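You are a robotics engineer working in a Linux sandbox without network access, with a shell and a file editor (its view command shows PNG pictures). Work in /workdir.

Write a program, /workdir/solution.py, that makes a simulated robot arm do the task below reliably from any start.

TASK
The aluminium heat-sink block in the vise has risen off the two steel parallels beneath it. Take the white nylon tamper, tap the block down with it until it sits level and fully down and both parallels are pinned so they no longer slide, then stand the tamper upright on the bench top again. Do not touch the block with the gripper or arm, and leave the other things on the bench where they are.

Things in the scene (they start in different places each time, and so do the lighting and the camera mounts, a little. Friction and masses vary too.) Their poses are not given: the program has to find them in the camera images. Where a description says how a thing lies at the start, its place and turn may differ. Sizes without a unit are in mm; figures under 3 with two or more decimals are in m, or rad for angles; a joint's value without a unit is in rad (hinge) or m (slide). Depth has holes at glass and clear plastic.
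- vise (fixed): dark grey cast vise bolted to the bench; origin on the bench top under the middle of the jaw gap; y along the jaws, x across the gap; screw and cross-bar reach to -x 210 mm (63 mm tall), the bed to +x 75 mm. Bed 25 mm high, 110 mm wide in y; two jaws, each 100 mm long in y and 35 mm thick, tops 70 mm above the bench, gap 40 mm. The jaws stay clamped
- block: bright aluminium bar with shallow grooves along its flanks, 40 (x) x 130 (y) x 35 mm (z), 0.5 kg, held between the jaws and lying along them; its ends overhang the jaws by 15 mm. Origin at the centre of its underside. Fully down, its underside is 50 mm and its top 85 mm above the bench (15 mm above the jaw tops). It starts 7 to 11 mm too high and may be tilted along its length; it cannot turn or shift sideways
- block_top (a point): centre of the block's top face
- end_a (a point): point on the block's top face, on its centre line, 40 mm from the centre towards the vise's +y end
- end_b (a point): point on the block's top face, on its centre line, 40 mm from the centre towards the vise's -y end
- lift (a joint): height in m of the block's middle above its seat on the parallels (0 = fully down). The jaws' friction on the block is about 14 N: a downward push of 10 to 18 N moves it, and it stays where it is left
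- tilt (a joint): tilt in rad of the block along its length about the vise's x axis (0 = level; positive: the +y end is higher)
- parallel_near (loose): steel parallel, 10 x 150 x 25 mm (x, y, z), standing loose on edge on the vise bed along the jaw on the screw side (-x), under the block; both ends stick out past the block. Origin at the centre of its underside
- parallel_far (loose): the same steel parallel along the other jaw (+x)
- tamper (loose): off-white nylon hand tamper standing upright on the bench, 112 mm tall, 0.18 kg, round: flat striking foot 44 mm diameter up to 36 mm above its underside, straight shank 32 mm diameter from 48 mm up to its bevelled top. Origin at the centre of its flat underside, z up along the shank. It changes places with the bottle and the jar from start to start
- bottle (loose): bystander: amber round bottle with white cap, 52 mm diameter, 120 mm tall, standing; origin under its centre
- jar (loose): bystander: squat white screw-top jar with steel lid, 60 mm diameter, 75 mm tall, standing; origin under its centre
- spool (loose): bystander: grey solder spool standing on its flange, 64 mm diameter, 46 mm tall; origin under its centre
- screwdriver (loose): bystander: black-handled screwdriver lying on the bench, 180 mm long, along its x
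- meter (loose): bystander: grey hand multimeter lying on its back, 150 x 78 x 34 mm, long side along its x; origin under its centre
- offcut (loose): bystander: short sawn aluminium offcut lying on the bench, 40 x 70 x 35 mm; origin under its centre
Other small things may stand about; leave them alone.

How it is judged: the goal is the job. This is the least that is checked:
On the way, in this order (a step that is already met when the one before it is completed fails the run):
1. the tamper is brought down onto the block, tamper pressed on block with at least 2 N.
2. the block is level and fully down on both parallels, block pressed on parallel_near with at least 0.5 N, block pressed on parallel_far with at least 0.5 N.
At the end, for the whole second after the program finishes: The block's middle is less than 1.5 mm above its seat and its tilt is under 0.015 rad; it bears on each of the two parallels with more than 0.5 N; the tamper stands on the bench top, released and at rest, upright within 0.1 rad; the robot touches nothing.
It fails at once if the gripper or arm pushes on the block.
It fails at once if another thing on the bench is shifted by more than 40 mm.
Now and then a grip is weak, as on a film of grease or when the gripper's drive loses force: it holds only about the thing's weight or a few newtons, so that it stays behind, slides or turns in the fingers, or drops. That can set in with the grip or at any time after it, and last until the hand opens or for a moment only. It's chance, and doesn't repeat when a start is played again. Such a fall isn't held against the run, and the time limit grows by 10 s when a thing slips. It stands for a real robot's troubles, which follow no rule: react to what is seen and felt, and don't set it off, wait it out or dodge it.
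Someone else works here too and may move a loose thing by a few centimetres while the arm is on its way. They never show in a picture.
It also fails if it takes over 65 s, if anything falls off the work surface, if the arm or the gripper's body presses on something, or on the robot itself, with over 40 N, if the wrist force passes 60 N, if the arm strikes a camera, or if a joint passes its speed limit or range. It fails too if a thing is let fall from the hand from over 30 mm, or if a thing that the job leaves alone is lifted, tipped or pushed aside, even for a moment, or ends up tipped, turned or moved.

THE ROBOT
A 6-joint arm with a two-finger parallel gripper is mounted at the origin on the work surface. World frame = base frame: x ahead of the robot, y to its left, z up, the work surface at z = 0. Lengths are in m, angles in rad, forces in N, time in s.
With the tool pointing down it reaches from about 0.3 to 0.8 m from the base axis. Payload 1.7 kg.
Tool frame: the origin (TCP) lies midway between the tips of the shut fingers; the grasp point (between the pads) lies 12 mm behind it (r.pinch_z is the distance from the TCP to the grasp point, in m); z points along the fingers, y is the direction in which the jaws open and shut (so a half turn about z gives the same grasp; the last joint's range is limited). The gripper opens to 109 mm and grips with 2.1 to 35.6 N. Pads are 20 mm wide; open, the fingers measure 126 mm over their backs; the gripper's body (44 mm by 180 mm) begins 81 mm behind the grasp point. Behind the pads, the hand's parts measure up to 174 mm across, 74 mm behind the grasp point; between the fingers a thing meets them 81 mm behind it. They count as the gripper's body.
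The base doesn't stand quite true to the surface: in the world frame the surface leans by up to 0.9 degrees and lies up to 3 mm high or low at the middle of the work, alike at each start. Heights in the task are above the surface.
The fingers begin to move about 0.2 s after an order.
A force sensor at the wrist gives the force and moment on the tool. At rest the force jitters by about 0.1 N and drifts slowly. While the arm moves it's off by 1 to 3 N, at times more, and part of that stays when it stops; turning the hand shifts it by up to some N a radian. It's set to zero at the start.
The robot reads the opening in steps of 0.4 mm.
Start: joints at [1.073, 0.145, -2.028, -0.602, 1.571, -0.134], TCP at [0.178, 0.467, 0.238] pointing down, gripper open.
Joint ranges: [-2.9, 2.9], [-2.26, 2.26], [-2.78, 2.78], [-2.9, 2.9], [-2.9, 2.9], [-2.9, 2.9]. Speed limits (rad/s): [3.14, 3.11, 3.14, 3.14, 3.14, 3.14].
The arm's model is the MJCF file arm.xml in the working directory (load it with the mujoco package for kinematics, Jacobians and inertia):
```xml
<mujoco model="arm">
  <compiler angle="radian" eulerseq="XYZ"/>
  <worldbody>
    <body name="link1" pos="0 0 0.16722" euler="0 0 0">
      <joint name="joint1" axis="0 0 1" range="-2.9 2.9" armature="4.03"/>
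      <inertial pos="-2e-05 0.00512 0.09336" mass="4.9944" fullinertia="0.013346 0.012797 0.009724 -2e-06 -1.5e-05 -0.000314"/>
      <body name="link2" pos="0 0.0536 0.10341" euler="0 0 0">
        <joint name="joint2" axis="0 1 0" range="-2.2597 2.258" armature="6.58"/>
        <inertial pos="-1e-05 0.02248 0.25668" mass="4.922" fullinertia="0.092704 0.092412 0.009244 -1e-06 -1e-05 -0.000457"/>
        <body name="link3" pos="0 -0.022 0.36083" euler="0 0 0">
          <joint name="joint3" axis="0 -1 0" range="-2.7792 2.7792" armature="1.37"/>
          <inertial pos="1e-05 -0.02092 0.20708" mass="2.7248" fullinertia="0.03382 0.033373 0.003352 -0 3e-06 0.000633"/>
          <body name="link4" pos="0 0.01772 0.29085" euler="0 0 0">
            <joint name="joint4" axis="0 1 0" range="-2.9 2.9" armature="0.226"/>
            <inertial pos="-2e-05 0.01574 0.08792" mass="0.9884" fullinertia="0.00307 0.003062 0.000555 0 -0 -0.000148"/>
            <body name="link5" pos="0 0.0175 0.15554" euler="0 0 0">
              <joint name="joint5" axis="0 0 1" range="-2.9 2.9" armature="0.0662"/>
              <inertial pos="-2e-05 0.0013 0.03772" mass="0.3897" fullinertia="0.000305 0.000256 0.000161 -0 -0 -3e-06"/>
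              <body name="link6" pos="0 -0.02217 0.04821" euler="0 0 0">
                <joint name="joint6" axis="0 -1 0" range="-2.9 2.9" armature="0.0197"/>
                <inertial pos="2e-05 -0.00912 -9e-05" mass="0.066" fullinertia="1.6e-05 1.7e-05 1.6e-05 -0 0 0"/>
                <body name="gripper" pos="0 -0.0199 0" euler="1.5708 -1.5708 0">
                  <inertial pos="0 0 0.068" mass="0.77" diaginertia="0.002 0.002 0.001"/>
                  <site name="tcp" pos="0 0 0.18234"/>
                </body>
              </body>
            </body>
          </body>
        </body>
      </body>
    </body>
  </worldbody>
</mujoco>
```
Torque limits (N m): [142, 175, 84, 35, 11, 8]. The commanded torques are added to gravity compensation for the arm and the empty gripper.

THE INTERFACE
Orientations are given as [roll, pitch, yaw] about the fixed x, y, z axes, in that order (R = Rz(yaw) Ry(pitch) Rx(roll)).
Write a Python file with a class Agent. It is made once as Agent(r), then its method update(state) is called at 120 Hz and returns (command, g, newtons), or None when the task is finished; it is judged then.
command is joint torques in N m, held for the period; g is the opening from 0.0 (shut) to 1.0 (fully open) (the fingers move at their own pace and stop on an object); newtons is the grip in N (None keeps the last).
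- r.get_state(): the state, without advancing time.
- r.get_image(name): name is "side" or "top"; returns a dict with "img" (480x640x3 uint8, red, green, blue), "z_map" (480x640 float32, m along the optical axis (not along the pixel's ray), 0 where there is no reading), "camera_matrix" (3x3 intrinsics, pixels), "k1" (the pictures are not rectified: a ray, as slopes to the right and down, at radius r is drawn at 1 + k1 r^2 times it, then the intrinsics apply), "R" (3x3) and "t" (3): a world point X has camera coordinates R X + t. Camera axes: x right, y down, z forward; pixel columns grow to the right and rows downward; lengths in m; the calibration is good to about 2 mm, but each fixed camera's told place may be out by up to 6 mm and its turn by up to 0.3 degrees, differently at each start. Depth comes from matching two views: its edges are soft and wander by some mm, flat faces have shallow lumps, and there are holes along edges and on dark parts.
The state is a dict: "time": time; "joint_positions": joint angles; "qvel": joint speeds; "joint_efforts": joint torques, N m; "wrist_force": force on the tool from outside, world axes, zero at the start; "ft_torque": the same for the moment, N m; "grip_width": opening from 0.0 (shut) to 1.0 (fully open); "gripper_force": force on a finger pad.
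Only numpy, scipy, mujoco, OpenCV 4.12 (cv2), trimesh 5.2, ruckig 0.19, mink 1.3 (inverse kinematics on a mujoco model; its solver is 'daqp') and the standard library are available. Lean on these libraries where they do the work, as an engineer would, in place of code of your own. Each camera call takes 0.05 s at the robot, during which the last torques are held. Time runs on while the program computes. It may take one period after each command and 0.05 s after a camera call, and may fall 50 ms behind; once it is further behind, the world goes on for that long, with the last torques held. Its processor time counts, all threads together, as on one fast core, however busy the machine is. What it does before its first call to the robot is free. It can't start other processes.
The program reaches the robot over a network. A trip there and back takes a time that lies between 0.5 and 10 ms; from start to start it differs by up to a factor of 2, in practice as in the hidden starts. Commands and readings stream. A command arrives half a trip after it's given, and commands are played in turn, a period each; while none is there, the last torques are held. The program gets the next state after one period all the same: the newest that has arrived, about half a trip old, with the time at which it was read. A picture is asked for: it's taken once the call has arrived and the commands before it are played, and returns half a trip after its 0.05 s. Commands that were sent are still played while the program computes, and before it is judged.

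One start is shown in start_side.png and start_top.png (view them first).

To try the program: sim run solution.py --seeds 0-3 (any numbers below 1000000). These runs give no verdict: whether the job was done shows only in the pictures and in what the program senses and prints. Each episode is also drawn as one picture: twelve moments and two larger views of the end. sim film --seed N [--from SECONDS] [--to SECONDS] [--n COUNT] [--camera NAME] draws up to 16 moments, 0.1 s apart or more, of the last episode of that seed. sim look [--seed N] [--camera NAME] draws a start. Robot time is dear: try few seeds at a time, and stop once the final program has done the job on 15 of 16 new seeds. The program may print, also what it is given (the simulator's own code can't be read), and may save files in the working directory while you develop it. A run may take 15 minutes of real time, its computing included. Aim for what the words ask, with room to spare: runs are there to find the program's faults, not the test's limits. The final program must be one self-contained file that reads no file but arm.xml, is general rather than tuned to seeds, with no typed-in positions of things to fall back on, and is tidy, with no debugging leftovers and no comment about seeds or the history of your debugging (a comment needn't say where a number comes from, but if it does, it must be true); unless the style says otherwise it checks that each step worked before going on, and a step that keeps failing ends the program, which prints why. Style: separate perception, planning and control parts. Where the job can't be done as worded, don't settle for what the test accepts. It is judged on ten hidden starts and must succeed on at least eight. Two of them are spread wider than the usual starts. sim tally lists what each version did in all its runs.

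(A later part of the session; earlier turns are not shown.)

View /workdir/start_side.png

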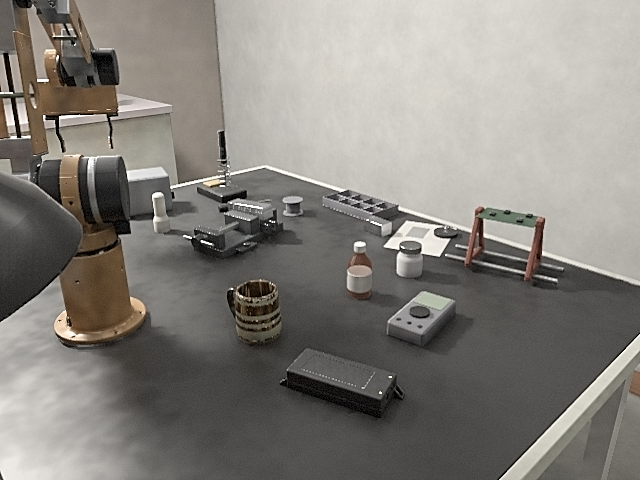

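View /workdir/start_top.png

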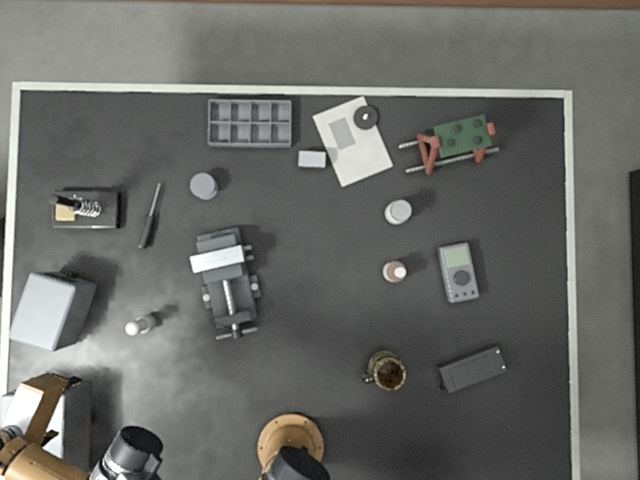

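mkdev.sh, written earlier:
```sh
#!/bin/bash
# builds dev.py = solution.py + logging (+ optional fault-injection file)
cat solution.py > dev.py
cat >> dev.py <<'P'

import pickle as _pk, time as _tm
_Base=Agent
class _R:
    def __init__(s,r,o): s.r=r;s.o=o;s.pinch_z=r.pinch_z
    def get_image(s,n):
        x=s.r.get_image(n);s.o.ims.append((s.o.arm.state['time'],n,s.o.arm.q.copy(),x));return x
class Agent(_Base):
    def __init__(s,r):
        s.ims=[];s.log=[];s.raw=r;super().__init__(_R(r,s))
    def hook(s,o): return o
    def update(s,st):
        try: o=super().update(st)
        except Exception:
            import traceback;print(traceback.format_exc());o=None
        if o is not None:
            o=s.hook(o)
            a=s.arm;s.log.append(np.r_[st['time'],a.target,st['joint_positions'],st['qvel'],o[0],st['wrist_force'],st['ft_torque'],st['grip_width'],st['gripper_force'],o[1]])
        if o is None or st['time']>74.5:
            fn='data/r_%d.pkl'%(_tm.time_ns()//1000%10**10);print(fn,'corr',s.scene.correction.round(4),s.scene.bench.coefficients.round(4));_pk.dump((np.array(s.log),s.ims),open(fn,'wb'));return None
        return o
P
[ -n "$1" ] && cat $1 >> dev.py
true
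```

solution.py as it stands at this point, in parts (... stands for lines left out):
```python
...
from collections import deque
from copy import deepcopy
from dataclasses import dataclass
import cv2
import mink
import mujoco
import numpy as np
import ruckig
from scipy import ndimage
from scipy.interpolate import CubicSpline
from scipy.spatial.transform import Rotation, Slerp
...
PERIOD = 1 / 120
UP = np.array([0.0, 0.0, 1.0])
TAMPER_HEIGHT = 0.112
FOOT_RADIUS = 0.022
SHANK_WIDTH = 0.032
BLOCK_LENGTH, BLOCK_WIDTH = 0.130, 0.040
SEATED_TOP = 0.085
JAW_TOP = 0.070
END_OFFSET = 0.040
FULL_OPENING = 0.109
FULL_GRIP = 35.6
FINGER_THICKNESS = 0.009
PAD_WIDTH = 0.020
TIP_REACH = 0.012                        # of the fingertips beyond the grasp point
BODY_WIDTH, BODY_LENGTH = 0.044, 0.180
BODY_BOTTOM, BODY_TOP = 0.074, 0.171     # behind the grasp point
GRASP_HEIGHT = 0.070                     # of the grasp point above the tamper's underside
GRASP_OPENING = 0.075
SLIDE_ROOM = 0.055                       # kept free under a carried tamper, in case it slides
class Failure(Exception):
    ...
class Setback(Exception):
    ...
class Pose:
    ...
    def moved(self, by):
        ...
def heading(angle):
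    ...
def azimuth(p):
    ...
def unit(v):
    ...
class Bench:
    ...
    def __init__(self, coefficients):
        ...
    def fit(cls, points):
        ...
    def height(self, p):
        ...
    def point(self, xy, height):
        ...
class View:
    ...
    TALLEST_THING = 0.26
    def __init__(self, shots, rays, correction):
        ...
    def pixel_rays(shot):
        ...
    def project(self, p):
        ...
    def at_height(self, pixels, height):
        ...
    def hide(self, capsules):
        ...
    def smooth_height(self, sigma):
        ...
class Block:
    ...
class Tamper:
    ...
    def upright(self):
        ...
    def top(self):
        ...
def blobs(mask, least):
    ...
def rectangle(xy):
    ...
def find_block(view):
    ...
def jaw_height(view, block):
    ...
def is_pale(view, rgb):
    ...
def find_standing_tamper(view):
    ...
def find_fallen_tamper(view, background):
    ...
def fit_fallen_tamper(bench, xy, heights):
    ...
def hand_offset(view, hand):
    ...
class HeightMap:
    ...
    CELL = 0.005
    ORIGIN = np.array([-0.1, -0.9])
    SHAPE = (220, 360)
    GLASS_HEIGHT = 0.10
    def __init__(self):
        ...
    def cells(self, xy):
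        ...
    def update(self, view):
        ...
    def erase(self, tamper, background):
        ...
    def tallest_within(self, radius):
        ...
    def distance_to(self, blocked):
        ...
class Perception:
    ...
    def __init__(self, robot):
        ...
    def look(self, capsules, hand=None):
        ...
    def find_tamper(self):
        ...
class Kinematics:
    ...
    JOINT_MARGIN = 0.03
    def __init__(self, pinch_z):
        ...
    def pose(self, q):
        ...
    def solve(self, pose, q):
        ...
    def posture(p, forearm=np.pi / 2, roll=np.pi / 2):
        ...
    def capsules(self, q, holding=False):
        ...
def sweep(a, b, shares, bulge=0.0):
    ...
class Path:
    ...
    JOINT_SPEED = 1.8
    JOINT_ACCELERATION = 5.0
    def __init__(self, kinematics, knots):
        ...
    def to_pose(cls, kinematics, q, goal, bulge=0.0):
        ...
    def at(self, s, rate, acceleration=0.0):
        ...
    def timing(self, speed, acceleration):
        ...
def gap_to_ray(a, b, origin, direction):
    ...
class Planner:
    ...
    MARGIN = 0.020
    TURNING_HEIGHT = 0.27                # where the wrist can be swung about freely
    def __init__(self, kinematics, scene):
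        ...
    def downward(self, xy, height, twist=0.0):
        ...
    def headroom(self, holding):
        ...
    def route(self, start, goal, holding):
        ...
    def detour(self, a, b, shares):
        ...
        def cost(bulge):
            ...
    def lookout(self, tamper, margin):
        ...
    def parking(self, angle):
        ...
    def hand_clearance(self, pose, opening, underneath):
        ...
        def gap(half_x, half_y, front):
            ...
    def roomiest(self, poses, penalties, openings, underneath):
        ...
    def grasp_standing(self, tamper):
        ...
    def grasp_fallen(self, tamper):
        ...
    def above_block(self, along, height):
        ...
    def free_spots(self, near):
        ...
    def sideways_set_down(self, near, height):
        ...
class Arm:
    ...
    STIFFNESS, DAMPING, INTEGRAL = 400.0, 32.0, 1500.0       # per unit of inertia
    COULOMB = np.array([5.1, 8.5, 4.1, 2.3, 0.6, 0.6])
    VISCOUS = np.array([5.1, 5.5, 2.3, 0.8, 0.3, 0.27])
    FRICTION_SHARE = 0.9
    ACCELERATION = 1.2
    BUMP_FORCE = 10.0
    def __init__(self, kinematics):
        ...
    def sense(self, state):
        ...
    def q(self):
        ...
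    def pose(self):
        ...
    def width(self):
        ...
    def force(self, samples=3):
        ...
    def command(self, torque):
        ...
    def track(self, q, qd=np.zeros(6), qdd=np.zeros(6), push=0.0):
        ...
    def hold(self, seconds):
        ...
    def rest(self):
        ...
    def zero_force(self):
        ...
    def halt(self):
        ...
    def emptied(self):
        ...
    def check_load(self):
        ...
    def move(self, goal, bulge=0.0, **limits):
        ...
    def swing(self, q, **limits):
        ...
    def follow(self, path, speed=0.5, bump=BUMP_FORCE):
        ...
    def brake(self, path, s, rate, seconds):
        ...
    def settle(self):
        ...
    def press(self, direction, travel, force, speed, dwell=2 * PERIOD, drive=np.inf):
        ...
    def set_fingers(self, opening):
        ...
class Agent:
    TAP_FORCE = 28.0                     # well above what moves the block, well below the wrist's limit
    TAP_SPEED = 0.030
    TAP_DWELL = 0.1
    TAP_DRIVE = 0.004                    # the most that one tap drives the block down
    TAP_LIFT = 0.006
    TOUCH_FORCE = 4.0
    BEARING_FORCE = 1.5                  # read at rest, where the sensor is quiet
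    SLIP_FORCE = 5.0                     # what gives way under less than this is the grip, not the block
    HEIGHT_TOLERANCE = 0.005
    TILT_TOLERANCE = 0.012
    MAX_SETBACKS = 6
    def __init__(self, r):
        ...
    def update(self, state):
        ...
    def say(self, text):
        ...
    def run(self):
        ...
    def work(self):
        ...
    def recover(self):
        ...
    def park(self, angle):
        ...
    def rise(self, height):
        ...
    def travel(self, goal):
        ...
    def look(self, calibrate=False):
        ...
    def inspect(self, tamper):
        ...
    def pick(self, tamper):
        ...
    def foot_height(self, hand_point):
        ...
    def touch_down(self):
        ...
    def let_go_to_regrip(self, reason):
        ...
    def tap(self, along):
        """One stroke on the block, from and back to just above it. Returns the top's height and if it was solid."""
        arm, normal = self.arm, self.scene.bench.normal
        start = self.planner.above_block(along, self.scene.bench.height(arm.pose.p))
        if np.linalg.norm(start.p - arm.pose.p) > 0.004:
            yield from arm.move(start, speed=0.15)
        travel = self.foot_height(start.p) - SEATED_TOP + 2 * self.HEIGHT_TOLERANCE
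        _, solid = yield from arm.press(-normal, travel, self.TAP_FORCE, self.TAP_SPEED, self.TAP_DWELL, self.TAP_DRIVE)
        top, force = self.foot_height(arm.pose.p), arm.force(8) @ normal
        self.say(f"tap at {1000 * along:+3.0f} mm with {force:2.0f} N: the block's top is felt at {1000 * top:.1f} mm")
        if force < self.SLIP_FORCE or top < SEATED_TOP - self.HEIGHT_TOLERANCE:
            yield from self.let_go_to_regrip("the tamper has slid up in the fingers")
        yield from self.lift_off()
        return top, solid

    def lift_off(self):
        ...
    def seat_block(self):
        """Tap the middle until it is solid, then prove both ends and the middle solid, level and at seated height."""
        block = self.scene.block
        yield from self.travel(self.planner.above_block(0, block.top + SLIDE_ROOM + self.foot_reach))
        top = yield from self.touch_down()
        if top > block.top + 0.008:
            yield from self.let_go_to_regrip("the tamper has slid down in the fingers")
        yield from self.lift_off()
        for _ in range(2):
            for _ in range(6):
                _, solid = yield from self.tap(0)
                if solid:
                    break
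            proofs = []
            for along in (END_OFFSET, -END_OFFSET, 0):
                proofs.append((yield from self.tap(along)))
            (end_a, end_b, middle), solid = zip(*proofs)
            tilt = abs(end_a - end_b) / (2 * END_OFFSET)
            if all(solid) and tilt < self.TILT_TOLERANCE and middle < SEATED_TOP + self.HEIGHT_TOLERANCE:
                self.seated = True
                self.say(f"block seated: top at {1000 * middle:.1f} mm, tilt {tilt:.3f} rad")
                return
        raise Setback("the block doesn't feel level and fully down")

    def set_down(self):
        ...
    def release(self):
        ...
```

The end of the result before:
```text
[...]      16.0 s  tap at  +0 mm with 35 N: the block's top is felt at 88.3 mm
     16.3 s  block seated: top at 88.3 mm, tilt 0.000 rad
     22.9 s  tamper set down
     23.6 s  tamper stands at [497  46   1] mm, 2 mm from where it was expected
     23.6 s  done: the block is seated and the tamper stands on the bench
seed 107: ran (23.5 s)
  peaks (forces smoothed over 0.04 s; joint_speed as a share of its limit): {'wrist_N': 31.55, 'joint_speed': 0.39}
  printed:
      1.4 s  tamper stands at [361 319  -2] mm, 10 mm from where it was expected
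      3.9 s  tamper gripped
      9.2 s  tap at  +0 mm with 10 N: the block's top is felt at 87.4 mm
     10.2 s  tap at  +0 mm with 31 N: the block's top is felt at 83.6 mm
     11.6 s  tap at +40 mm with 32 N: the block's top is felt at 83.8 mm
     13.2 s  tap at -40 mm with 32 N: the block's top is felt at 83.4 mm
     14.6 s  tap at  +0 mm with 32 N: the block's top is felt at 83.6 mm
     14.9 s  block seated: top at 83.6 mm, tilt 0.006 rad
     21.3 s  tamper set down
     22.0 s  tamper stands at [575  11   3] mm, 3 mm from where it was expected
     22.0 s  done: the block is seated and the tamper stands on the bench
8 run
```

```bash
cd /workdir; python - <<'E'
s=open('solution.py').read()
def rep(a,b):
    global s
    assert s.count(a)==1,(s.count(a),a)
    s=s.replace(a,b)
rep("""slid up in the fingers")
""","""slid up in the fingers")
        if solid and top > SEATED_TOP + self.HEIGHT_TOLERANCE:
            yield from self.let_go_to_regrip("solid above the seat: the tamper has slid down or the block is stuck")
""")
rep(" and middle < SEATED_TOP + self.HEIGHT_TOLERANCE:",":")
open('solution.py','w').write(s)
E
awk 'length>120' solution.py; sim run solution.py --seeds 106 | grep "seated:"; sim run solution.py --seeds 200-207 | grep -v "tap at\|gripped\|set down"
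```

```text
     16.4 s  block seated: top at 84.6 mm, tilt 0.000 rad
seed 200: ran (25.63 s)
  peaks (forces smoothed over 0.04 s; joint_speed as a share of its limit): {'wrist_N': 32.28, 'joint_speed': 0.42}
  printed:
      2.4 s  tamper stands at [ 436 -194    2] mm, 5 mm from where it was expected
     16.6 s  block seated: top at 85.8 mm, tilt 0.001 rad
     24.2 s  tamper stands at [577  40   0] mm, 2 mm from where it was expected
     24.2 s  done: the block is seated and the tamper stands on the bench
seed 201: ran (24.16 s)
  peaks (forces smoothed over 0.04 s; joint_speed as a share of its limit): {'wrist_N': 29.93, 'joint_speed': 0.38}
  printed:
      2.2 s  tamper stands at [ 515 -252    2] mm, 5 mm from where it was expected
     16.0 s  block seated: top at 84.3 mm, tilt 0.002 rad
     22.7 s  tamper stands at [ 586 -200    2] mm, 3 mm from where it was expected
     22.7 s  done: the block is seated and the tamper stands on the bench
seed 202: ran (24.12 s)
  peaks (forces smoothed over 0.04 s; joint_speed as a share of its limit): {'wrist_N': 29.97, 'joint_speed': 0.54}
  printed:
      1.1 s  tamper stands at [365 443  -1] mm, 7 mm from where it was expected
     15.6 s  block seated: top at 84.3 mm, tilt 0.001 rad
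     22.6 s  tamper stands at [608 -18   3] mm, 7 mm from where it was expected
     22.6 s  done: the block is seated and the tamper stands on the bench
seed 203: ran (27.97 s)
  peaks (forces smoothed over 0.04 s; joint_speed as a share of its limit): {'wrist_N': 32.05, 'joint_speed': 0.4}; upsets: ['tamper was moved 23 mm at 1.9 s']
  printed:
      3.2 s  tamper stands at [ 434 -300    1] mm, 18 mm from where it was expected
      4.0 s  tamper stands at [ 436 -300    1] mm, 1 mm from where it was expected
     19.2 s  block seated: top at 83.0 mm, tilt 0.004 rad
     26.5 s  tamper stands at [514 -33   1] mm, 4 mm from where it was expected
     26.5 s  done: the block is seated and the tamper stands on the bench
seed 204: ran (25.52 s)
  peaks (forces smoothed over 0.04 s; joint_speed as a share of its limit): {'wrist_N': 30.53, 'joint_speed': 0.41}
  printed:
      2.8 s  tamper stands at [ 622 -353    3] mm, 3 mm from where it was expected
     17.0 s  block seated: top at 86.2 mm, tilt 0.000 rad
     24.1 s  tamper stands at [ 507 -177    1] mm, 6 mm from where it was expected
     24.1 s  done: the block is seated and the tamper stands on the bench
seed 205: ran (25.05 s)
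  peaks (forces smoothed over 0.04 s; joint_speed as a share of its limit): {'wrist_N': 30.79, 'joint_speed': 0.54}; upsets: ['tamper was moved 21 mm at 0.8 s']
  printed:
      1.2 s  tamper stands at [417 423  -1] mm, 19 mm from where it was expected
      1.8 s  tamper stands at [416 424  -1] mm, 1 mm from where it was expected
     16.6 s  block seated: top at 85.1 mm, tilt 0.002 rad
     23.6 s  tamper stands at [529 158   1] mm, 4 mm from where it was expected
     23.6 s  done: the block is seated and the tamper stands on the bench
seed 206: ran (37.06 s)
  peaks (forces smoothed over 0.04 s; joint_speed as a share of its limit): {'wrist_N': 32.75, 'joint_speed': 0.58}; upsets: ['tamper was moved 22 mm at 1.0 s']
  printed:
      2.1 s  tamper stands at [460 424   0] mm, 25 mm from where it was expected
      3.1 s  tamper stands at [460 424   0] mm, 1 mm from where it was expected
      6.3 s  setback: the tamper slipped out of the fingers
     12.4 s  tamper stands at [457 425   0] mm, 1 mm from where it was expected
     27.6 s  block seated: top at 84.7 mm, tilt 0.000 rad
     35.6 s  tamper stands at [ 604 -109    3] mm, 4 mm from where it was expected
     35.6 s  done: the block is seated and the tamper stands on the bench
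seed 207: ran (26.48 s)
  peaks (forces smoothed over 0.04 s; joint_speed as a share of its limit): {'wrist_N': 31.95, 'joint_speed': 0.58}; upsets: ['tamper was moved 16 mm at 0.7 s']
  printed:
      1.4 s  tamper stands at [368 235  -3] mm, 25 mm from where it was expected
      2.3 s  tamper stands at [368 235  -3] mm, 1 mm from where it was expected
     17.6 s  block seated: top at 84.7 mm, tilt 0.001 rad
     25.0 s  tamper stands at [504 164  -2] mm, 2 mm from where it was expected
     25.0 s  done: the block is seated and the tamper stands on the bench
seed 200 drawn, picture: /workdir/pics/film_57_200.png
seed 201 drawn, picture: /workdir/pics/film_57_201.png
seed 202 drawn, picture: /workdir/pics/film_57_202.png
seed 203 drawn, picture: /workdir/pics/film_57_203.png
seed 204 drawn, picture: /workdir/pics/film_57_204.png
seed 205 drawn, picture: /workdir/pics/film_57_205.png
seed 206 drawn, picture: /workdir/pics/film_57_206.png
seed 207 drawn, picture: /workdir/pics/film_57_207.png
8 run
```

```bash
cd /workdir; sim run solution.py --seeds 208-215 | grep -v "tap at\|gripped\|set down\|drawn"; python - <<'E'
import cv2,glob,numpy as np
for n,rg in (('a',range(200,208)),('b',range(208,216))):
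    I=[cv2.resize(cv2.imread(glob.glob('pics/film_*_%d.png'%s)[0])[675:],None,fx=.8,fy=.8,interpolation=cv2.INTER_AREA) for s in rg]
    cv2.imwrite(n+'.png',np.vstack([np.hstack(I[i:i+2]) for i in range(0,8,2)]))
E
sim tally
```

View /workdir/a.png

View /workdir/b.png

```text
seed 208: ran (23.63 s)
  peaks (forces smoothed over 0.04 s; joint_speed as a share of its limit): {'wrist_N': 29.93, 'joint_speed': 0.37}
  printed:
      1.5 s  tamper stands at [461 451  -7] mm, 1 mm from where it was expected
     15.2 s  block seated: top at 84.0 mm, tilt 0.002 rad
     22.2 s  tamper stands at [470 -59   1] mm, 4 mm from where it was expected
     22.2 s  done: the block is seated and the tamper stands on the bench
seed 209: ran (24.27 s)
  peaks (forces smoothed over 0.04 s; joint_speed as a share of its limit): {'wrist_N': 33.02, 'joint_speed': 0.38}
  printed:
      2.4 s  tamper stands at [ 513 -302    1] mm, 7 mm from where it was expected
     15.8 s  block seated: top at 85.6 mm, tilt 0.002 rad
     22.8 s  tamper stands at [ 553 -188    0] mm, 0 mm from where it was expected
     22.8 s  done: the block is seated and the tamper stands on the bench
seed 210: ran (26.67 s, 0.05 s of it while the program computed)
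  peaks (forces smoothed over 0.04 s; joint_speed as a share of its limit): {'wrist_N': 34.36, 'joint_speed': 0.4}; upsets: ['tamper was moved 23 mm at 1.8 s']
  printed:
      2.4 s  tamper stands at [ 435 -305    2] mm, 19 mm from where it was expected
      3.3 s  tamper stands at [ 435 -305    2] mm, 0 mm from where it was expected
     18.2 s  block seated: top at 87.0 mm, tilt 0.006 rad
     25.2 s  tamper stands at [634 -17   0] mm, 6 mm from where it was expected
     25.2 s  done: the block is seated and the tamper stands on the bench
seed 211: ran (25.9 s)
  peaks (forces smoothed over 0.04 s; joint_speed as a share of its limit): {'wrist_N': 30.88, 'joint_speed': 0.45}; upsets: ['tamper was moved 22 mm at 1.5 s']
  printed:
      2.1 s  tamper stands at [ 424 -155    0] mm, 24 mm from where it was expected
      2.7 s  tamper stands at [ 424 -154    0] mm, 1 mm from where it was expected
     17.2 s  block seated: top at 85.0 mm, tilt 0.000 rad
     24.4 s  tamper stands at [499   3   0] mm, 2 mm from where it was expected
     24.4 s  done: the block is seated and the tamper stands on the bench
seed 212: ran (24.57 s)
  peaks (forces smoothed over 0.04 s; joint_speed as a share of its limit): {'wrist_N': 31.87, 'joint_speed': 0.39}
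  printed:
      2.2 s  tamper stands at [ 679 -156    2] mm, 3 mm from where it was expected
     16.5 s  block seated: top at 85.1 mm, tilt 0.001 rad
     23.1 s  tamper stands at [593 -77   1] mm, 1 mm from where it was expected
     23.1 s  done: the block is seated and the tamper stands on the bench
seed 213: ran (26.2 s)
  peaks (forces smoothed over 0.04 s; joint_speed as a share of its limit): {'wrist_N': 31.75, 'joint_speed': 0.4}
  printed:
      2.5 s  tamper stands at [ 664 -202    4] mm, 7 mm from where it was expected
     17.1 s  block seated: top at 81.7 mm, tilt 0.004 rad
     24.7 s  tamper stands at [472 -66   4] mm, 2 mm from where it was expected
     24.7 s  done: the block is seated and the tamper stands on the bench
seed 214: ran (26.78 s)
  peaks (forces smoothed over 0.04 s; joint_speed as a share of its limit): {'wrist_N': 32.47, 'joint_speed': 0.37}; upsets: ['tamper was moved 24 mm at 1.8 s']
  printed:
      2.6 s  tamper stands at [ 548 -314    4] mm, 24 mm from where it was expected
      3.4 s  tamper stands at [ 548 -314    4] mm, 1 mm from where it was expected
     18.4 s  block seated: top at 85.7 mm, tilt 0.003 rad
     25.3 s  tamper stands at [545 -70   2] mm, 3 mm from where it was expected
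     25.3 s  done: the block is seated and the tamper stands on the bench
seed 215: ran (24.77 s)
  peaks (forces smoothed over 0.04 s; joint_speed as a share of its limit): {'wrist_N': 30.1, 'joint_speed': 0.49}; upsets: ['tamper was moved 25 mm at 1.4 s']
  printed:
      2.9 s  tamper stands at [ 389 -178    2] mm, 22 mm from where it was expected
      3.6 s  tamper stands at [ 390 -177    2] mm, 2 mm from where it was expected
     16.6 s  block seated: top at 85.1 mm, tilt 0.001 rad
     23.3 s  tamper stands at [503 167   1] mm, 7 mm from where it was expected
     23.3 s  done: the block is seated and the tamper stands on the bench
8 run
version 1, probe.py: 8 runs, on seeds 0-7; peak wrist force 0 N, highest fall 0 mm, largest shift of a thing to be left alone 0 mm
version 2, probe2.py: 1 runs, on seeds 0; peak wrist force 1 N, highest fall 0 mm, largest shift of a thing to be left alone 0 mm
version 3, dev.py: 9 runs, on seeds 0-8; peak wrist force 32 N, highest fall 0 mm, largest shift of a thing to be left alone 0 mm
version 4, dev.py: 4 runs, on seeds 2,5-6,8; peak wrist force 34 N, highest fall 114 mm, largest shift of a thing to be left alone 0 mm
version 5, dev.py: 8 runs, on seeds 10-17; peak wrist force 33 N, highest fall 0 mm, largest shift of a thing to be left alone 0 mm
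version 6, dev.py: 4 runs, on seeds 10-13; peak wrist force 33 N, highest fall 78 mm, largest shift of a thing to be left alone 0 mm
version 7, dev.py: 1 runs, on seeds 12; peak wrist force 32 N, highest fall 43 mm, largest shift of a thing to be left alone 0 mm
version 8, dev.py: 3 runs, on seeds 12,14-15; peak wrist force 33 N, highest fall 74 mm, largest shift of a thing to be left alone 0 mm
version 9, dev.py: 2 runs, on seeds 16-17; peak wrist force 33 N, highest fall 0 mm, largest shift of a thing to be left alone 0 mm
version 10, solution.py: 8 runs, on seeds 100-107; peak wrist force 34 N, highest fall 0 mm, largest shift of a thing to be left alone 0 mm
version 11, solution.py as it stands: 17 runs, on seeds 106,200-215; peak wrist force 34 N, highest fall 0 mm, largest shift of a thing to be left alone 0 mm
```

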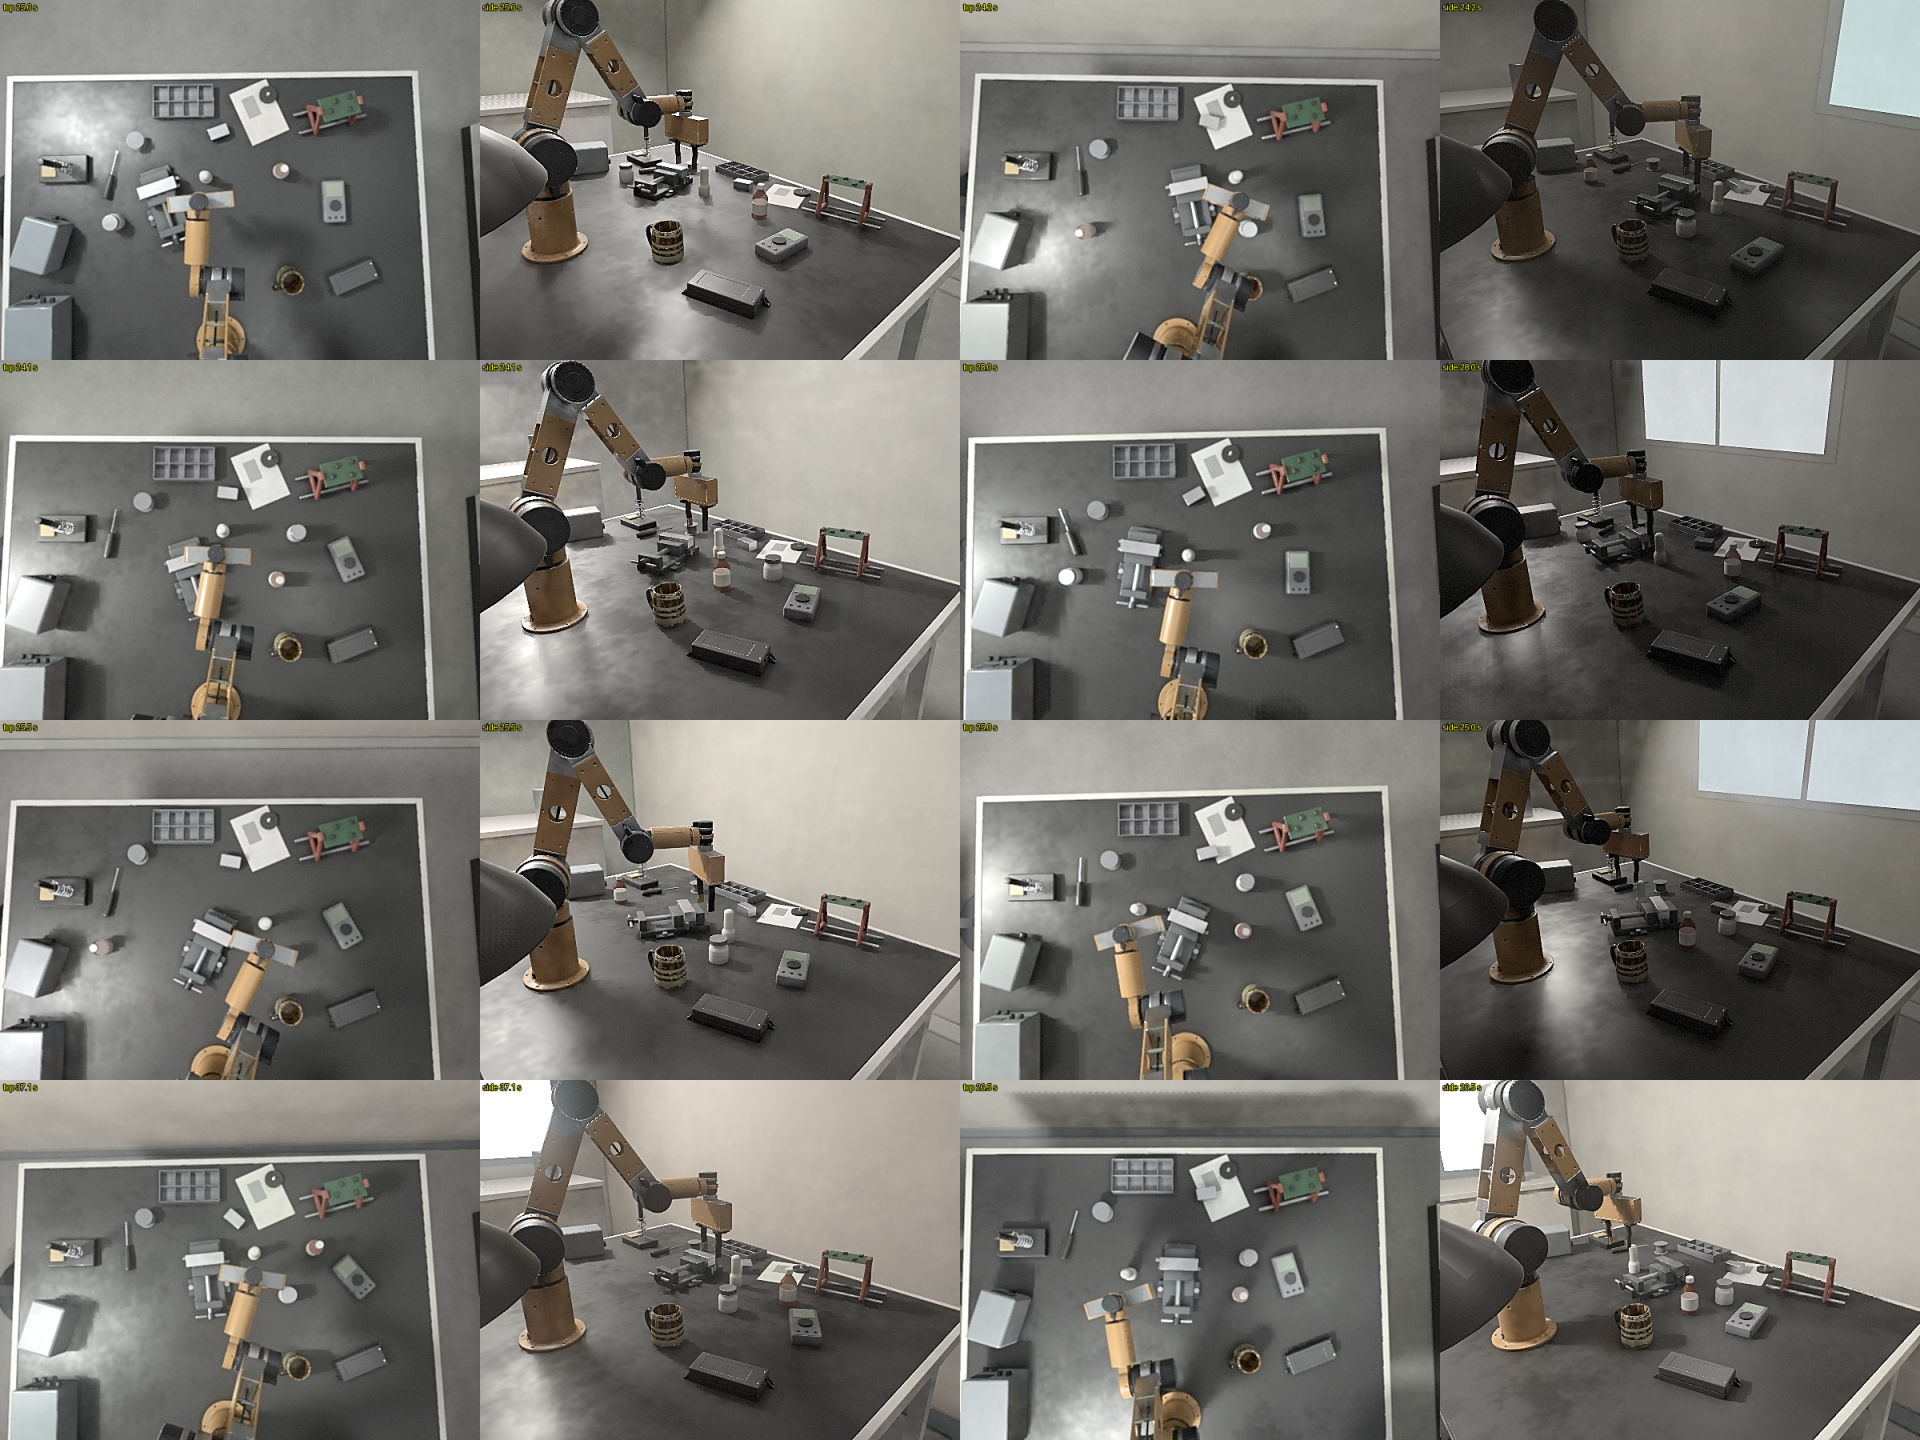

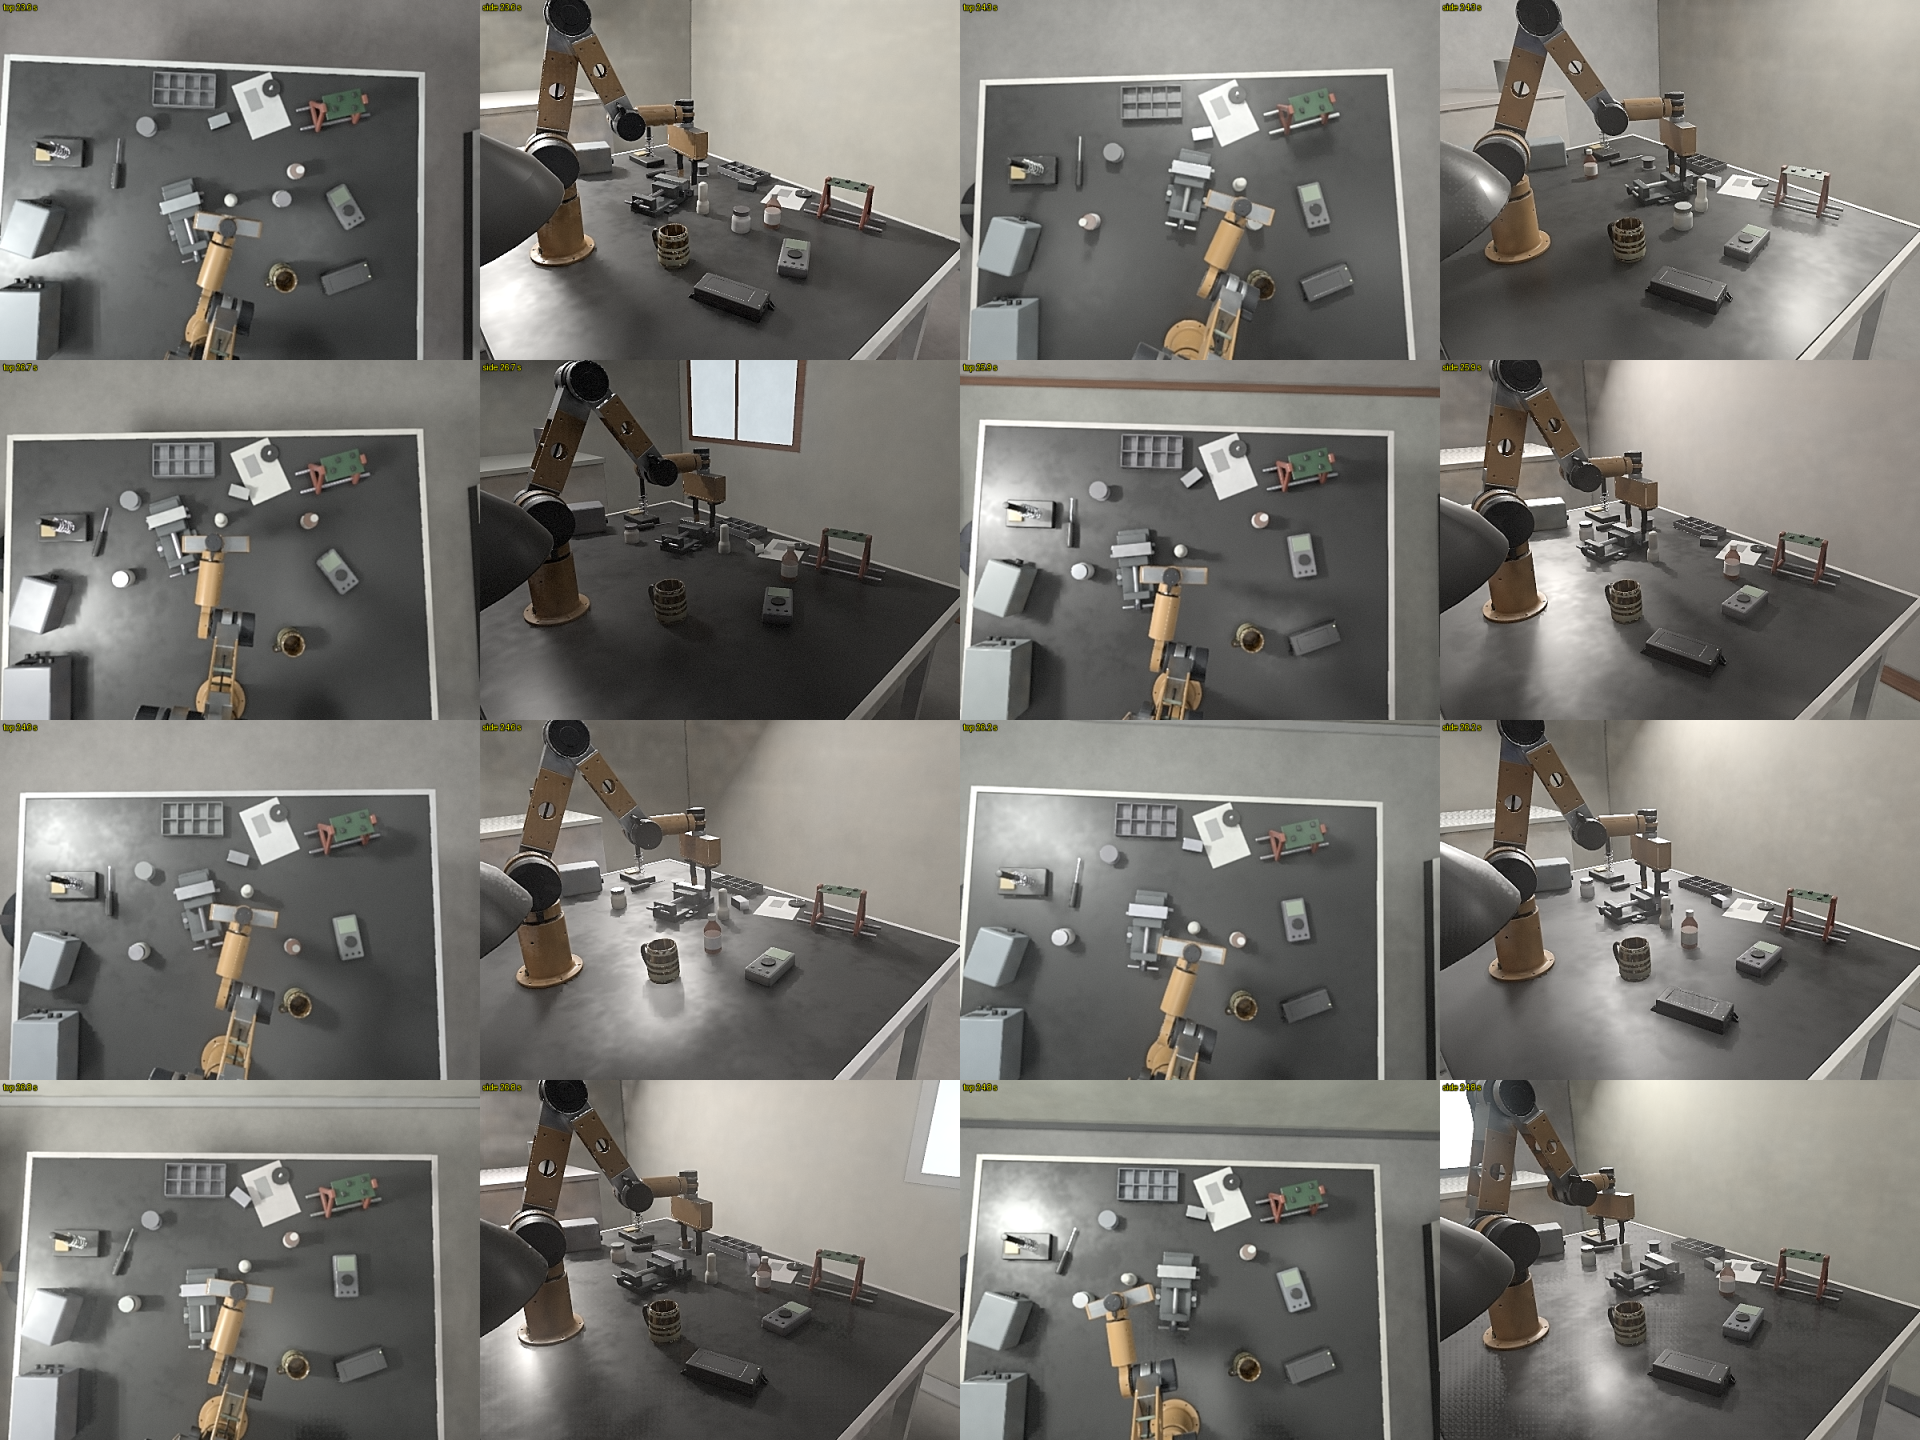

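```bash
cd /workdir; rm -rf data __pycache__ probe.py probe2.py v[1-4].py t[1-6].py inj*.py dev.py mkdev.sh pl.py plot.py v1_solution.bak a.png b.png c.png; ls; grep -nic "seed\|debug" solution.py; sim tally | tail -1
```

```text
arm.xml
pics
solution.py
start_side.png
start_top.png
0
version 11, solution.py as it stands: 17 runs, on seeds 106,200-215; peak wrist force 34 N, highest fall 0 mm, largest shift of a thing to be left alone 0 mm
```

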